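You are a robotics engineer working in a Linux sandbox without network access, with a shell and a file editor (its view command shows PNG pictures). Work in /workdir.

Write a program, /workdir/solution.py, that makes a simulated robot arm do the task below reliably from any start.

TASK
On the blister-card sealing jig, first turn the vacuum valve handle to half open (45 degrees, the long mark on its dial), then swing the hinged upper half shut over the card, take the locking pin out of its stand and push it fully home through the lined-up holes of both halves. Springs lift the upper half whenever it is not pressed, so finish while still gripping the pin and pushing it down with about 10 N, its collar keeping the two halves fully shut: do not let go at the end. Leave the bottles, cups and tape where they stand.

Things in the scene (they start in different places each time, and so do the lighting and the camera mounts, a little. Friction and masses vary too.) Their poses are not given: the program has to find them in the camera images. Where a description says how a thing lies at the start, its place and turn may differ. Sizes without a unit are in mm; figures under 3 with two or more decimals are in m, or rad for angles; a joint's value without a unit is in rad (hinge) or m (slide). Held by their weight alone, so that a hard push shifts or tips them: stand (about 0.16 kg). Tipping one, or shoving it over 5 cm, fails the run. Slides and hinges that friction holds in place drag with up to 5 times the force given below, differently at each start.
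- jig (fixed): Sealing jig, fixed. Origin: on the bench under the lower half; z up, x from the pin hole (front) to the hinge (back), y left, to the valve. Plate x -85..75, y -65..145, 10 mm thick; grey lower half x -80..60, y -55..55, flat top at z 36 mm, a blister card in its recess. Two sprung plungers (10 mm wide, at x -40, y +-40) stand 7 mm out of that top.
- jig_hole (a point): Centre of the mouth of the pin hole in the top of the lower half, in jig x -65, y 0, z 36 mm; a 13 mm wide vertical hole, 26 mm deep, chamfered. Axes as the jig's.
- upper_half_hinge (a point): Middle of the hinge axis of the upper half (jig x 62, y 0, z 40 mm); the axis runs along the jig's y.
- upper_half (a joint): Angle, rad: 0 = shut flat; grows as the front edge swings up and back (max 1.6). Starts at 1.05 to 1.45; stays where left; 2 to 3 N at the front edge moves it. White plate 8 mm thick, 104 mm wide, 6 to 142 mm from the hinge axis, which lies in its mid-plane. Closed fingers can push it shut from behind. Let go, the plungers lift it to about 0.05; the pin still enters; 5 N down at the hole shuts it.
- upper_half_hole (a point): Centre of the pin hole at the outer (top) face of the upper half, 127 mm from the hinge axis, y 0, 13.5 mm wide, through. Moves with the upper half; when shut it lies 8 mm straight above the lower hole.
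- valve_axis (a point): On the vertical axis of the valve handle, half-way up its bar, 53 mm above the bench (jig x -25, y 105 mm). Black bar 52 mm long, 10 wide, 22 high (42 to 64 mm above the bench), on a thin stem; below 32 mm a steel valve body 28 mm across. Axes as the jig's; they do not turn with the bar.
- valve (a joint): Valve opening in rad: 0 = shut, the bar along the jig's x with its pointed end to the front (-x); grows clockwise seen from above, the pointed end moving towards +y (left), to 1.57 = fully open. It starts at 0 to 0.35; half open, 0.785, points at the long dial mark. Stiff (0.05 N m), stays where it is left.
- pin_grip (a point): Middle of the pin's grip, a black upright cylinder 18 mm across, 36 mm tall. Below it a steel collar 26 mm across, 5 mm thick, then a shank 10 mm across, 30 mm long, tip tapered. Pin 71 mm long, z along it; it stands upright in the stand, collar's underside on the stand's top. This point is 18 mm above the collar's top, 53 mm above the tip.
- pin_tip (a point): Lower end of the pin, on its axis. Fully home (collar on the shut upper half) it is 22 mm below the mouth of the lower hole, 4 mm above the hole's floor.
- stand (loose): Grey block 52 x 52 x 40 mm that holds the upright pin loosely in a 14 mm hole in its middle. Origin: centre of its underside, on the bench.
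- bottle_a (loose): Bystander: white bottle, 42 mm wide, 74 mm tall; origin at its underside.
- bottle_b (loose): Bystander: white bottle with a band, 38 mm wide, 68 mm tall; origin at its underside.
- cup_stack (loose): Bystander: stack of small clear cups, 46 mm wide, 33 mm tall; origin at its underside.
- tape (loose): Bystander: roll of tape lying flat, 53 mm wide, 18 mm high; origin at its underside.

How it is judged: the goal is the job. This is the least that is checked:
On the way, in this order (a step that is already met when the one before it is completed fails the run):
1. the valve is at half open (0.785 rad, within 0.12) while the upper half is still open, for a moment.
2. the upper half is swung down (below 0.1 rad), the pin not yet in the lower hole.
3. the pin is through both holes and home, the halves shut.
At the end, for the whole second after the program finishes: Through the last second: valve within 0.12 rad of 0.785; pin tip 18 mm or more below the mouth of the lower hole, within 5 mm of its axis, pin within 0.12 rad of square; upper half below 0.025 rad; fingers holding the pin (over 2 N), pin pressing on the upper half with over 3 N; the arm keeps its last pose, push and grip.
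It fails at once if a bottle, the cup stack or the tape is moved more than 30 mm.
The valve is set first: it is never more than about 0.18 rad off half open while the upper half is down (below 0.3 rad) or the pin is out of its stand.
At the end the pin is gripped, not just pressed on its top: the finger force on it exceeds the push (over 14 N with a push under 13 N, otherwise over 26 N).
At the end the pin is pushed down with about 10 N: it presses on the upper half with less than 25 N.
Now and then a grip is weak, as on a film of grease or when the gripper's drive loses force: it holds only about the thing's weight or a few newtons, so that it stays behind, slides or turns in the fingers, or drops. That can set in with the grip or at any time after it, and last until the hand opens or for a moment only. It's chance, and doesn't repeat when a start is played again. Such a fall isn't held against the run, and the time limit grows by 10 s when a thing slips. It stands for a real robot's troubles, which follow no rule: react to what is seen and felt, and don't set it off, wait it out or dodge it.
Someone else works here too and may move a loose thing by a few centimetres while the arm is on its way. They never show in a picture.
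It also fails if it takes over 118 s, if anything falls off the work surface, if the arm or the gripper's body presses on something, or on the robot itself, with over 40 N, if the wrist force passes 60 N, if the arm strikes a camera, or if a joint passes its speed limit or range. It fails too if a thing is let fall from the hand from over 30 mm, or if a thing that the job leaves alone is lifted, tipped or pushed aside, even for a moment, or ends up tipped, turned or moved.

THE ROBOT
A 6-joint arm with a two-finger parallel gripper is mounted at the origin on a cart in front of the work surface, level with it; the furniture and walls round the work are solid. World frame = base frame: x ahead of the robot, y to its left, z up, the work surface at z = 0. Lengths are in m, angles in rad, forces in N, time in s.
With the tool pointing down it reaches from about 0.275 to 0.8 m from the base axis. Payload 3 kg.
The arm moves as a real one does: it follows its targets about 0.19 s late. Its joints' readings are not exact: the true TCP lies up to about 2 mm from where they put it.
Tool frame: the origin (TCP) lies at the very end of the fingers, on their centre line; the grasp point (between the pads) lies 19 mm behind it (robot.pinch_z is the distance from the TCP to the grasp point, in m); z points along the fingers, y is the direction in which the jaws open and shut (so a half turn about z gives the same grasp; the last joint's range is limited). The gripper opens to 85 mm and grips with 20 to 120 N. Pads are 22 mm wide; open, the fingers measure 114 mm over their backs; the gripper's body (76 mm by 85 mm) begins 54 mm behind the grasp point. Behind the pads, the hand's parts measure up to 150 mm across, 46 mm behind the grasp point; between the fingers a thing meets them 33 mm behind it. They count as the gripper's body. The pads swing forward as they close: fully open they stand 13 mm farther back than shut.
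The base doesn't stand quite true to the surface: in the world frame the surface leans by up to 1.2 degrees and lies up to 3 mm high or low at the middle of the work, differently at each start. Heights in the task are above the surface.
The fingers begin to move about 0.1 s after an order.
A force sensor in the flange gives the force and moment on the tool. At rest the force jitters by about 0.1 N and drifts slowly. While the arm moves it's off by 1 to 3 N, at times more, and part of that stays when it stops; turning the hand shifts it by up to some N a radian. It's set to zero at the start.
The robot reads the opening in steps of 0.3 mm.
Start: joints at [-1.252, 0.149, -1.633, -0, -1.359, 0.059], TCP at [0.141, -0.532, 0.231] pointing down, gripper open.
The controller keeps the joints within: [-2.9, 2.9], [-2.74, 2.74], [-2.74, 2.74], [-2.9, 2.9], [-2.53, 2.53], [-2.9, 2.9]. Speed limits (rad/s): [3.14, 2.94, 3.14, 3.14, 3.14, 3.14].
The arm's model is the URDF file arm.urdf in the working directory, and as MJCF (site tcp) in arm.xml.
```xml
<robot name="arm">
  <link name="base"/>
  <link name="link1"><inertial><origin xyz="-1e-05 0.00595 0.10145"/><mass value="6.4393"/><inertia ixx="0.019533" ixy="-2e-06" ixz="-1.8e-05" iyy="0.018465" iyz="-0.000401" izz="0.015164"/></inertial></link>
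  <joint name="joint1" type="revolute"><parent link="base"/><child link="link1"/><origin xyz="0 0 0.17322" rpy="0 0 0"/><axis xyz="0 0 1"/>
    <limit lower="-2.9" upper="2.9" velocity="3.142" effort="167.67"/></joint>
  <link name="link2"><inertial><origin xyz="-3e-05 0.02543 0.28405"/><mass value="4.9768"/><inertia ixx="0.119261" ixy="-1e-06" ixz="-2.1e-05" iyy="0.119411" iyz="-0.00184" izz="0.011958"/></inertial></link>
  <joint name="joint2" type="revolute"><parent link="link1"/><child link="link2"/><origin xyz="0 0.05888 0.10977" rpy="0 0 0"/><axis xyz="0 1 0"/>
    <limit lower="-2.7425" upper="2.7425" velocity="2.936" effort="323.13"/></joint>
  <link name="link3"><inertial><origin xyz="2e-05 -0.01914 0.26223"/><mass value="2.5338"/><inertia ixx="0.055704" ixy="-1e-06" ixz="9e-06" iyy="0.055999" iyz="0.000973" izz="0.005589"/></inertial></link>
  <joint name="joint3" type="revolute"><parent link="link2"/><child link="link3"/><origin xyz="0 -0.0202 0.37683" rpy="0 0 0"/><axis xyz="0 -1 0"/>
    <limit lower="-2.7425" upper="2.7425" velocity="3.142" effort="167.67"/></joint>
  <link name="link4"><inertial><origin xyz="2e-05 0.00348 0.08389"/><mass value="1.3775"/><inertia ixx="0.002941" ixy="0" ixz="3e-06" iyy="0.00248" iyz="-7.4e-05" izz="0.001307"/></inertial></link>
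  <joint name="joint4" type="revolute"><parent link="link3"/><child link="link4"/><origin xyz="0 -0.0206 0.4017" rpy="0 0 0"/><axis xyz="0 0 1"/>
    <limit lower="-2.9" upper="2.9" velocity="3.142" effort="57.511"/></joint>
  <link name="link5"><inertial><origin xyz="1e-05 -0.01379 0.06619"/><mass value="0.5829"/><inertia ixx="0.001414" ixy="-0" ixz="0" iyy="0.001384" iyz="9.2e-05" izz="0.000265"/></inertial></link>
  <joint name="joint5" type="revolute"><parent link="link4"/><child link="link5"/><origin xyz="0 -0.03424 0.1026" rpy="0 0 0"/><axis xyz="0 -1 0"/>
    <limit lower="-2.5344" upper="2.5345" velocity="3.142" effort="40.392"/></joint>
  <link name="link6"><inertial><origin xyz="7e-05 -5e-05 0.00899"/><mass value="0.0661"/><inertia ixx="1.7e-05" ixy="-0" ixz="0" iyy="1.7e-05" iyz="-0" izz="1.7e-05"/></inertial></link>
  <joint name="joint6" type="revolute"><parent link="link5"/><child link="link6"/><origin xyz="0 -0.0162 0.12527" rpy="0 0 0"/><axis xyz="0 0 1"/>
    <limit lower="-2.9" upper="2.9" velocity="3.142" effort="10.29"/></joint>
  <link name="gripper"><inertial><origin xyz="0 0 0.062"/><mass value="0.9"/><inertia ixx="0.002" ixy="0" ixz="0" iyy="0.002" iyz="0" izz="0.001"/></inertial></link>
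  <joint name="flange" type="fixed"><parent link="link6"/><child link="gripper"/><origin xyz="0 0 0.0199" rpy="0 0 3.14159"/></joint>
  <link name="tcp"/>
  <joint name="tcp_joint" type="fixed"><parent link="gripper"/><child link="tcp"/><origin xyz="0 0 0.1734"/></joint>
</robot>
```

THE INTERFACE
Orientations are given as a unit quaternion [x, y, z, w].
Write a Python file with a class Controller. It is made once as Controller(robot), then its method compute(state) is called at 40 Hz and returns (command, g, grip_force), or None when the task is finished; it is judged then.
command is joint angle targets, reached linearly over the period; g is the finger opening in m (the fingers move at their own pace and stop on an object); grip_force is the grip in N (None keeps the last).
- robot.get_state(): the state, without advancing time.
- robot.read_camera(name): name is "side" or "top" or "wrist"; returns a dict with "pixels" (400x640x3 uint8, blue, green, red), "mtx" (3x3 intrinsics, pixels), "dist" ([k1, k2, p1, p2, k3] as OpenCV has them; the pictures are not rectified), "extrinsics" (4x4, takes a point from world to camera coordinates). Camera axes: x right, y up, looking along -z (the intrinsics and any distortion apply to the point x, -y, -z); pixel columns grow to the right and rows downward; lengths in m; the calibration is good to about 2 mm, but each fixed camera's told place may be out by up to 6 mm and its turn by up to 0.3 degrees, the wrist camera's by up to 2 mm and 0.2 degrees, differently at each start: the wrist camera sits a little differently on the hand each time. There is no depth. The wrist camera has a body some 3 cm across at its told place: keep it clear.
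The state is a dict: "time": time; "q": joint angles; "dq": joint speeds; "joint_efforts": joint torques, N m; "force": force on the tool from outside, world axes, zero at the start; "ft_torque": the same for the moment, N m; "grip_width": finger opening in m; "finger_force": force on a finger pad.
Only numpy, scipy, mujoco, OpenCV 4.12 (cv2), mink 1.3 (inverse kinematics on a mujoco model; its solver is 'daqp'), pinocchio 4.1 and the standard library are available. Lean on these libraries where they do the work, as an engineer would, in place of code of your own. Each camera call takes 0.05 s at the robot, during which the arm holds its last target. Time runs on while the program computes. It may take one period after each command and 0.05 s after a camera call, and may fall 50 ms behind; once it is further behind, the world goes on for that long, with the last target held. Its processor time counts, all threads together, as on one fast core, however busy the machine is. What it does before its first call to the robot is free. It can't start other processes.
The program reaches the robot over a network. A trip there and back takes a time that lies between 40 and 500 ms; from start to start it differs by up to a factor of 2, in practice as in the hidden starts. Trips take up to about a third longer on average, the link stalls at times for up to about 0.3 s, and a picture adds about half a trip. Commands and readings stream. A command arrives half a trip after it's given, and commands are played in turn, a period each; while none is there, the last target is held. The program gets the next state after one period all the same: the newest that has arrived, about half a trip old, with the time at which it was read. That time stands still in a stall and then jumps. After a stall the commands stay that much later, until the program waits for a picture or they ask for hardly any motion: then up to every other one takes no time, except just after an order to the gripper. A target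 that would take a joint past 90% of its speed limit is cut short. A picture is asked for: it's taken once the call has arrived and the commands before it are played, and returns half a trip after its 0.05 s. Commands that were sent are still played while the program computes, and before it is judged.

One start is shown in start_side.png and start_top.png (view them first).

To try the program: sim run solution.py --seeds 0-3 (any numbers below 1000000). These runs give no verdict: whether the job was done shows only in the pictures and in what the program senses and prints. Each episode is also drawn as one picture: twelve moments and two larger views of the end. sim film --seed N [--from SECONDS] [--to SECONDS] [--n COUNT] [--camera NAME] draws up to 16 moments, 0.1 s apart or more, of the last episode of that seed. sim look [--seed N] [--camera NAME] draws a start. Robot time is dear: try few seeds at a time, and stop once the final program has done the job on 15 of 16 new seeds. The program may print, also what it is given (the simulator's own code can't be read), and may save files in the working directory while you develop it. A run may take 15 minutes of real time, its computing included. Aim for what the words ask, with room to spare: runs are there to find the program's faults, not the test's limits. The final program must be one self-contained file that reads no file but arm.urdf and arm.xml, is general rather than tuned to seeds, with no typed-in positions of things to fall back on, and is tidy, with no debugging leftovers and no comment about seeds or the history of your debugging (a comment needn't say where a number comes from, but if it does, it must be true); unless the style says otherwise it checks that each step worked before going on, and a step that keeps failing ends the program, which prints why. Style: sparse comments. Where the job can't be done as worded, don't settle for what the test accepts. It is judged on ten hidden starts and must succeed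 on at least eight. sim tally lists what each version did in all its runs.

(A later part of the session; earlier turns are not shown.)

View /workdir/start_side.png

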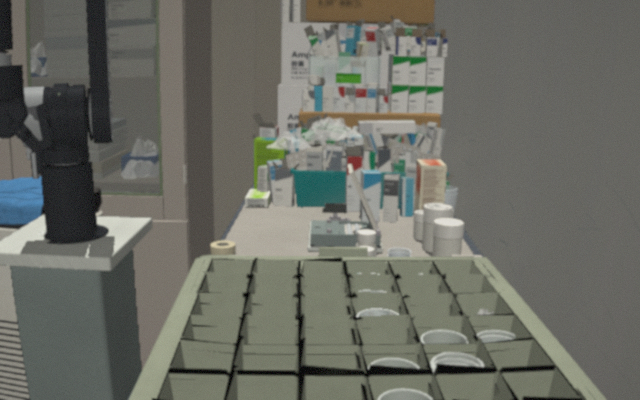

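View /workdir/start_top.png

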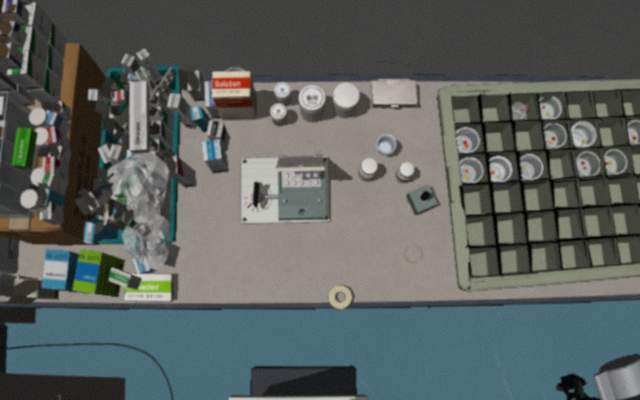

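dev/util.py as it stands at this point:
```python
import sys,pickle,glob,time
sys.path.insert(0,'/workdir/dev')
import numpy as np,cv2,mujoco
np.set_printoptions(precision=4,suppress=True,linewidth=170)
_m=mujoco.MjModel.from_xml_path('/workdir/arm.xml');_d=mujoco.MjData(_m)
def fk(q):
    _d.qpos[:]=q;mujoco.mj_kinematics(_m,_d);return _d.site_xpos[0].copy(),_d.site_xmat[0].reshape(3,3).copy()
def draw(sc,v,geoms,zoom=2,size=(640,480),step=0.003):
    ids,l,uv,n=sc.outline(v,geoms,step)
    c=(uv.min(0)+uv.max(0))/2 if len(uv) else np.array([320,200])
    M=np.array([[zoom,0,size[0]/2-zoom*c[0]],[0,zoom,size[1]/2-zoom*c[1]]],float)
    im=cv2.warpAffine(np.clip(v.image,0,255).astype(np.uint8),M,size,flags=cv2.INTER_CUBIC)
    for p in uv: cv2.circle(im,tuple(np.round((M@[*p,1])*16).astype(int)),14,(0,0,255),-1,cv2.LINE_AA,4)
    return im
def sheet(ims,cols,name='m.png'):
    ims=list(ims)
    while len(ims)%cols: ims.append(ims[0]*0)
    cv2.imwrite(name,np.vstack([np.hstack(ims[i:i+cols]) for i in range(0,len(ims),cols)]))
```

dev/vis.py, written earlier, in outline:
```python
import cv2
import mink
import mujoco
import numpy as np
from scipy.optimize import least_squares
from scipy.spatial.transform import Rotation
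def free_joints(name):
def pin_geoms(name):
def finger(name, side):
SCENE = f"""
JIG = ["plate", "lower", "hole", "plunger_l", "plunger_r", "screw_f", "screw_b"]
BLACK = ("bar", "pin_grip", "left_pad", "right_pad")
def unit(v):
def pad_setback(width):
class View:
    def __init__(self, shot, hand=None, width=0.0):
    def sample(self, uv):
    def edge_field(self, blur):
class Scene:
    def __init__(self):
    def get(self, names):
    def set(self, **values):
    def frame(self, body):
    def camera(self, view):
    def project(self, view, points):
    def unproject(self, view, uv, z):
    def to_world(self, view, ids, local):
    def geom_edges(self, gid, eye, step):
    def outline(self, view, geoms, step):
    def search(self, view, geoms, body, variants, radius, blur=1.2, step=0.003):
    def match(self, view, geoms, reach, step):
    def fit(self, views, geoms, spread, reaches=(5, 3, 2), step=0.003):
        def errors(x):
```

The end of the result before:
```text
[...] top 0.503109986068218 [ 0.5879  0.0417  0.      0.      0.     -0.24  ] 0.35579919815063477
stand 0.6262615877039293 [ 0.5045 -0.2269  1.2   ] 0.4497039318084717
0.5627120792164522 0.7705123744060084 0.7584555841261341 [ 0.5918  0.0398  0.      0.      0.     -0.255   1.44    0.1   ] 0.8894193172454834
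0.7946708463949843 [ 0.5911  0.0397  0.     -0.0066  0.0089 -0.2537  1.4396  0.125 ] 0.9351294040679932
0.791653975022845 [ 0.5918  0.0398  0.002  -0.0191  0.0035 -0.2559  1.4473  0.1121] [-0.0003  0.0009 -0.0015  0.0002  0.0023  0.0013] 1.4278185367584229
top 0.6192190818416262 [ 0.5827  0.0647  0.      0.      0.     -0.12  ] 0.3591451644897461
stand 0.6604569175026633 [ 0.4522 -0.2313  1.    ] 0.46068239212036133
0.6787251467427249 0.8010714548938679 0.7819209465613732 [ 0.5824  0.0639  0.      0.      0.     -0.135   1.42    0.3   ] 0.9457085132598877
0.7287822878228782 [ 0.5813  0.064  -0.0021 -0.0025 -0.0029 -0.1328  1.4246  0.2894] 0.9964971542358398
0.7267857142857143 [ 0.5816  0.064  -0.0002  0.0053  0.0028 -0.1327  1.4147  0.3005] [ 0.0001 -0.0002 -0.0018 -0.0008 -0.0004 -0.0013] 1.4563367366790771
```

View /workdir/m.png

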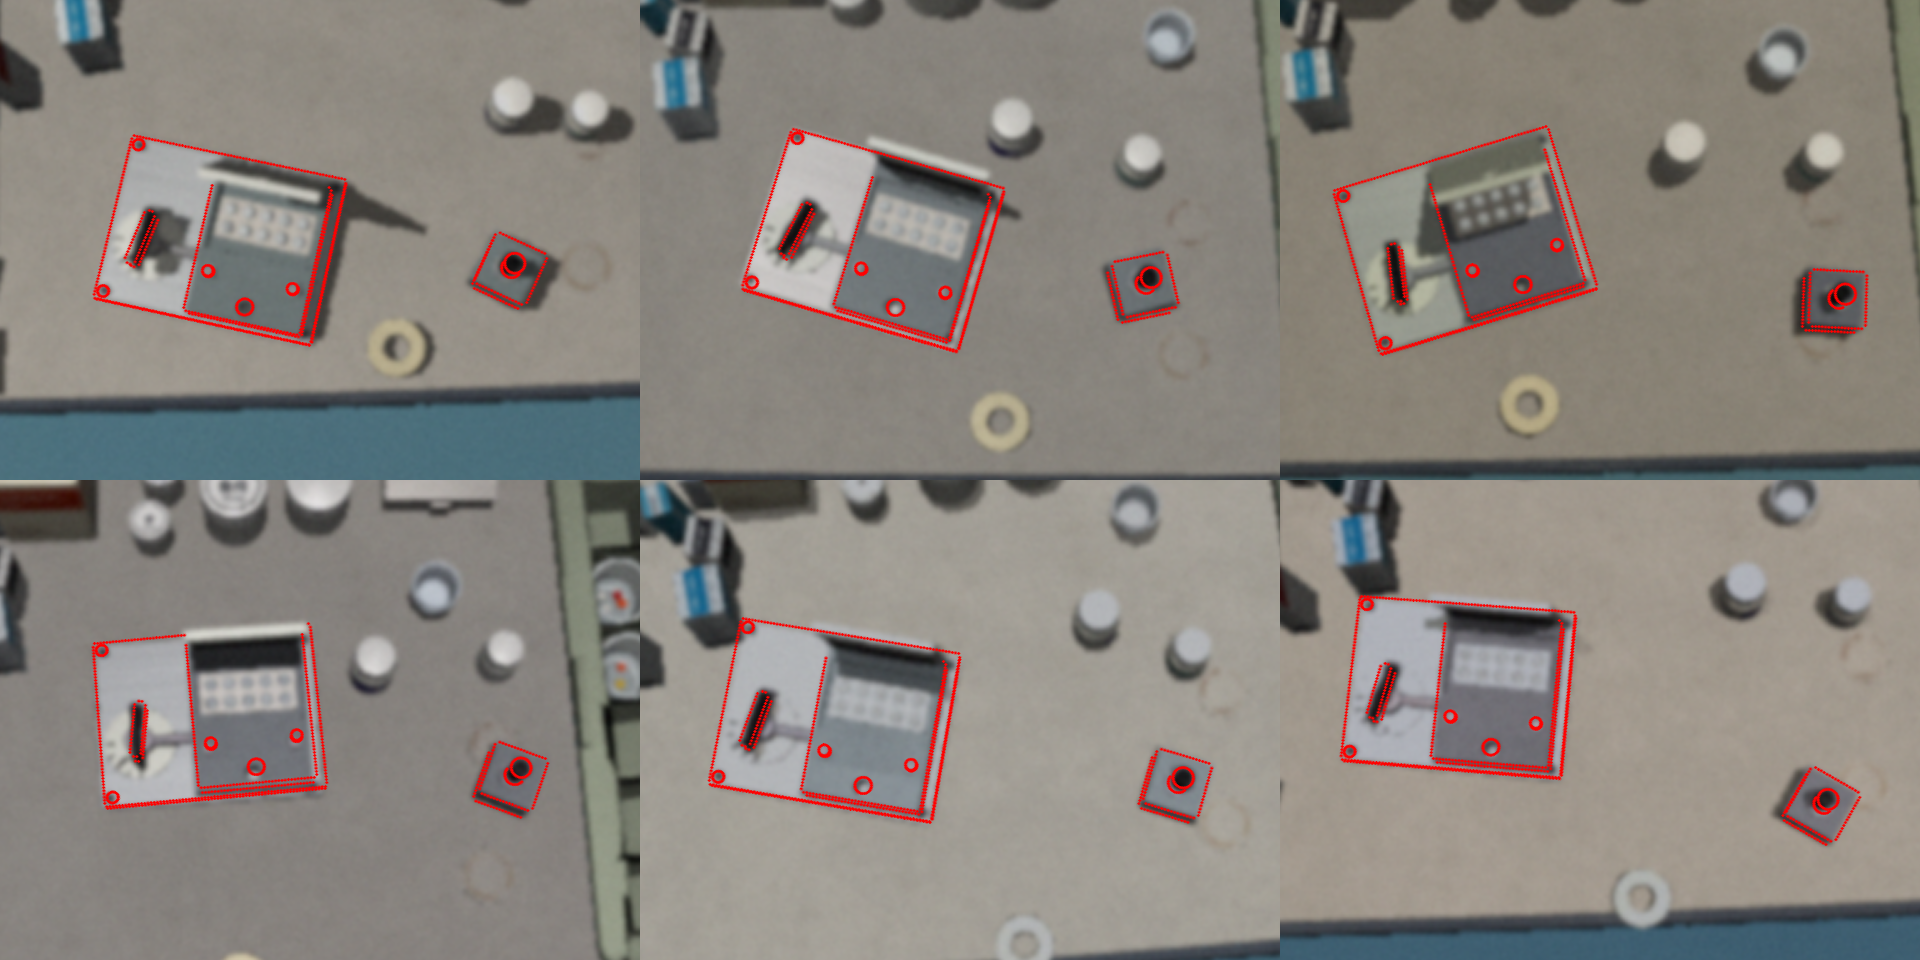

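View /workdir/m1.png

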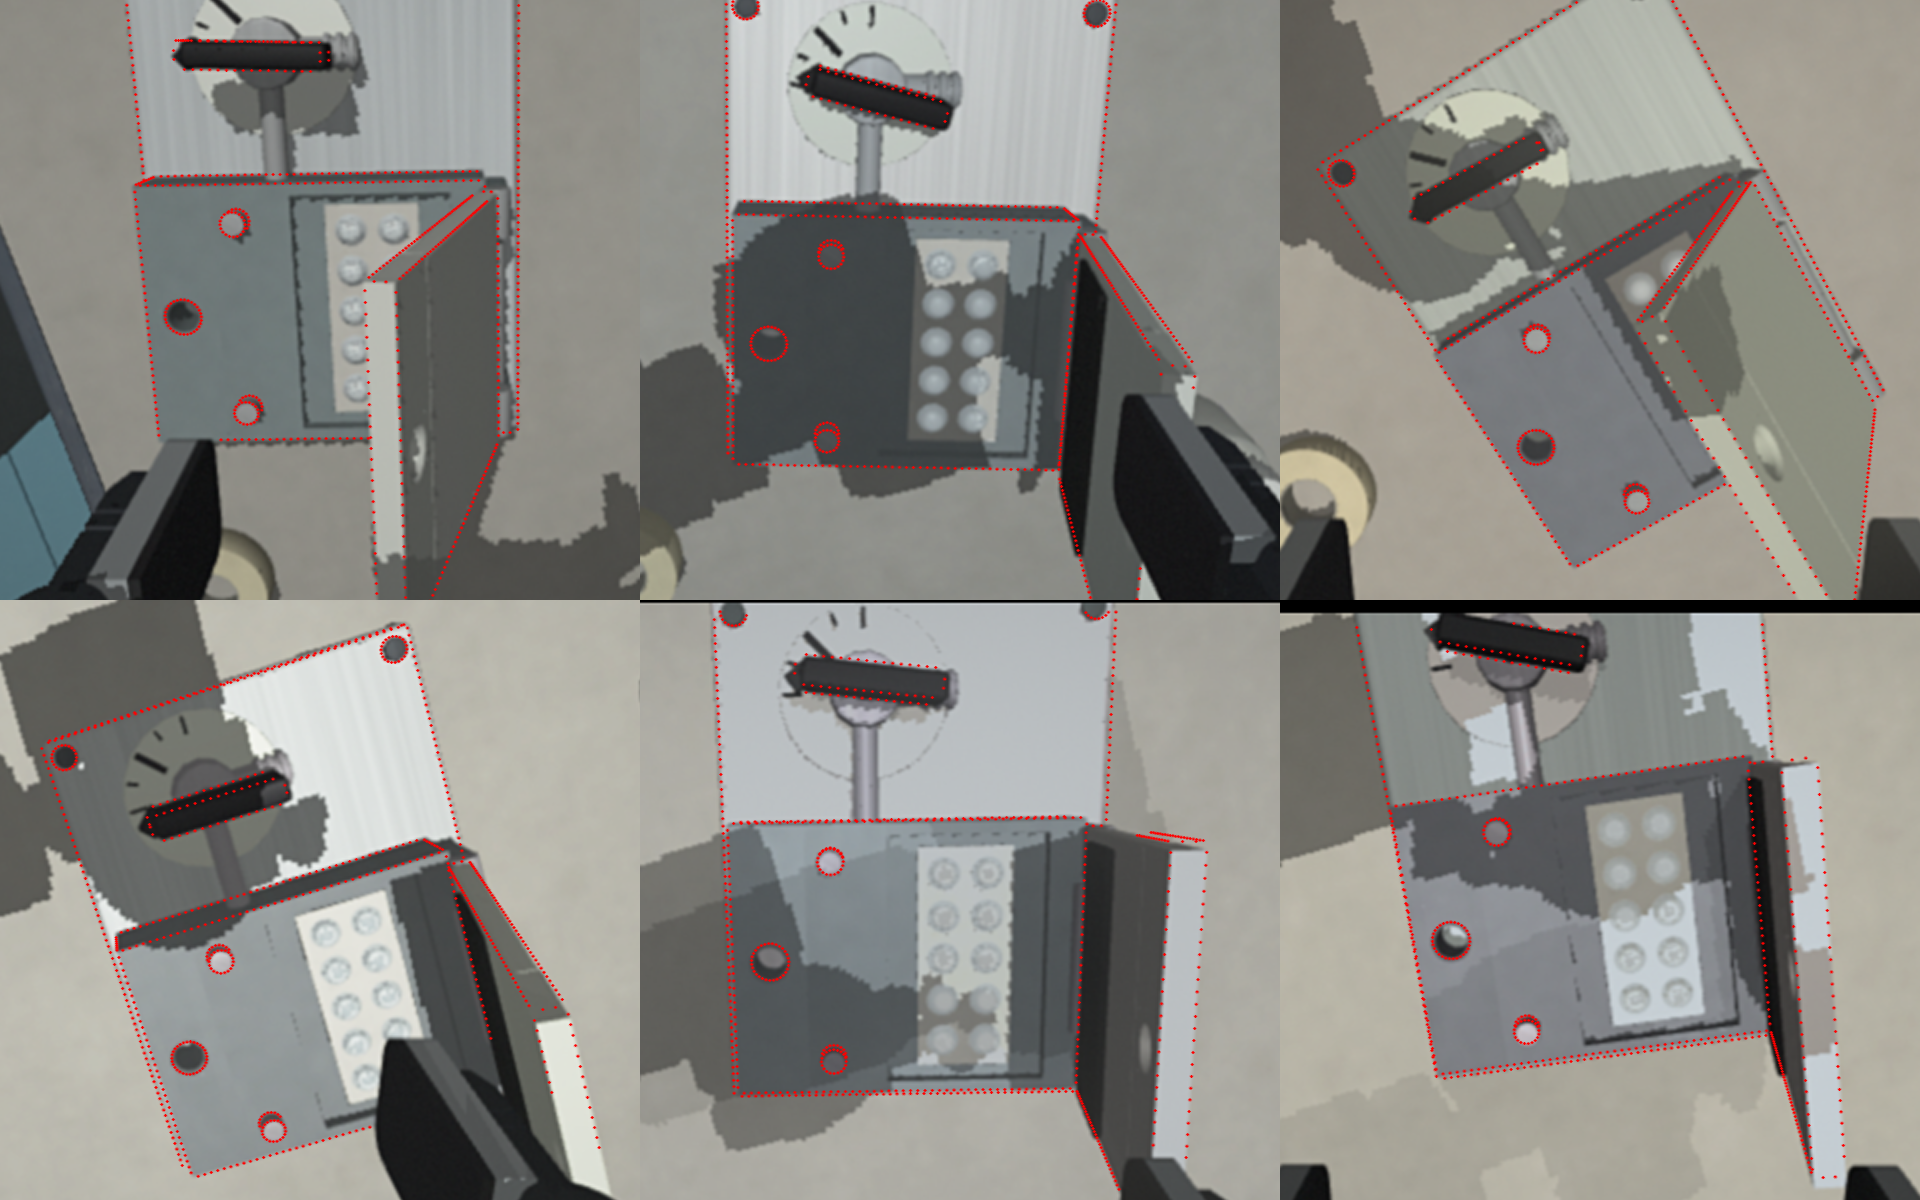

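```bash
cd /workdir; cat > dev/t2.py <<'E'
from util import *
from vis import *
ims=[]
M=['mount_'+a for a in 'x y z rx ry rz'.split()]
for f in sorted(glob.glob('data/a*')):
    d=pickle.load(open(f,'rb'))
    V=[View(d[0])]+[View(c,fk(c['st']['q']),c['st']['grip_width']) for c in d[1:]]
    sc=Scene();sc.set(jig_x=.58,jig_y=.0,lid=1.3,valve=.17,stand_x=.55,stand_y=-.15,stand_z=-1)
    s=sc.search(V[0],JIG+['bar'],'jig',[dict(jig_rz=a) for a in np.arange(-.8,.81,.04)],110,blur=1.,step=.004)
    a0=sc.get(['jig_rz'])[0]
    s=sc.search(V[4],JIG,'jig',[dict(jig_rz=a0+a) for a in np.arange(-.06,.061,.015)],30)
    s2=sc.search(V[4],['lid'],None,[dict(lid=a) for a in np.arange(0,1.6,.02)],2)
    s3=sc.search(V[4],['bar'],None,[dict(valve=a) for a in np.arange(-.1,1.6,.05)],2)
    sp=dict(jig_x=.01,jig_y=.01,jig_z=.005,jig_rx=.015,jig_ry=.015,jig_rz=.05,lid=.05,valve=.1)
    s=sc.fit([V[4]],JIG+['bar','lid'],sp)
    s=sc.fit(V[1:6],JIG+['bar','lid'],dict(sp,mount_x=.003,mount_y=.003,mount_z=.003,mount_rx=.003,mount_ry=.003,mount_rz=.003),reaches=(8,5,3,2,2))
    m=sc.get(M)
    ims+= [draw(sc,V[7],['left_pad'],3,(320,400),.001),draw(sc,V[7],['right_pad'],3,(320,400),.001),draw(sc,V[8],['left_pad','right_pad'],3,(320,400),.001)]
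    print(m*1000)
    for k in (1,4,6,7,8):
        sc.set(**{n:0 for n in M})
        s=sc.fit([V[k]],['left_pad','right_pad'],dict(mount_x=.002,mount_y=.002,mount_z=.002),reaches=(8,5,3,2),step=.001)
        print('   ',k,round(s,2),sc.get(M[:3])*1000)
sheet(ims,6)
E
python dev/t2.py
```

View /workdir/m.png

```text
[ 2.1199 -0.0647 -0.4338 -0.5695 -0.2335 -2.1087]
    1 0.82 [2.1259 0.0925 0.6402]
    4 0.62 [-0.7888  0.3918  0.6765]
    6 0.64 [-0.7883  0.4414  0.6859]
    7 0.54 [ 0.2897 -0.3533 -1.0655]
    8 0.41 [-5.1415 -0.6556  0.0362]
[ 1.0121 -0.4375  0.2254 -3.2358  3.0148 -1.2085]
    1 0.82 [ 1.584  -0.408   1.4711]
    4 0.78 [ 1.6278 -0.2113  1.3694]
    6 0.78 [ 1.7993 -0.1842  1.2338]
    7 0.84 [ 1.4342 -0.1806  1.2406]
    8 0.67 [ 4.0873 -0.3365 -3.6526]
[ 1.3372  1.4594 -0.1996 -3.1487  1.3638  0.5821]
    1 0.48 [-0.0774  0.718  -1.5888]
    4 0.74 [1.4577 1.8339 0.9381]
    6 0.46 [-0.2573  1.1279 -1.3093]
    7 0.84 [1.2207 1.8475 0.8933]
    8 0.57 [2.1845 0.2343 2.0806]
[ 0.747  -0.1334  0.5528 -3.5181  1.1536 -0.6047]
    1 0.86 [0.2968 0.1612 1.6844]
    4 0.84 [0.5112 0.4    1.5393]
    6 0.79 [0.5861 0.4455 1.4652]
    7 0.85 [0.1301 0.409  1.385 ]
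    8 0.67 [ 3.4614  0.1963 -0.5996]
[-0.2584  0.8525 -1.5144  0.181   2.2944  1.2947]
    1 0.8 [ 0.383   0.3112 -0.8067]
    4 0.75 [ 0.4339  0.4002 -0.7376]
    6 0.69 [ 0.4783  0.4521 -0.9183]
    7 0.84 [ 0.2306  0.4047 -0.9906]
    8 0.53 [-0.7324 -0.9996  0.0821]
[ 0.1036 -0.2029 -1.8491 -0.7832 -0.4038 -1.3391]
    1 0.86 [-0.7714 -0.2706 -0.0729]
    4 0.81 [-0.6107 -0.0027 -0.2229]
    6 0.79 [-0.5242  0.0552 -0.2868]
    7 0.86 [-0.892  -0.0438 -0.3359]
    8 0.78 [ 2.1806 -0.2349 -3.3579]
```

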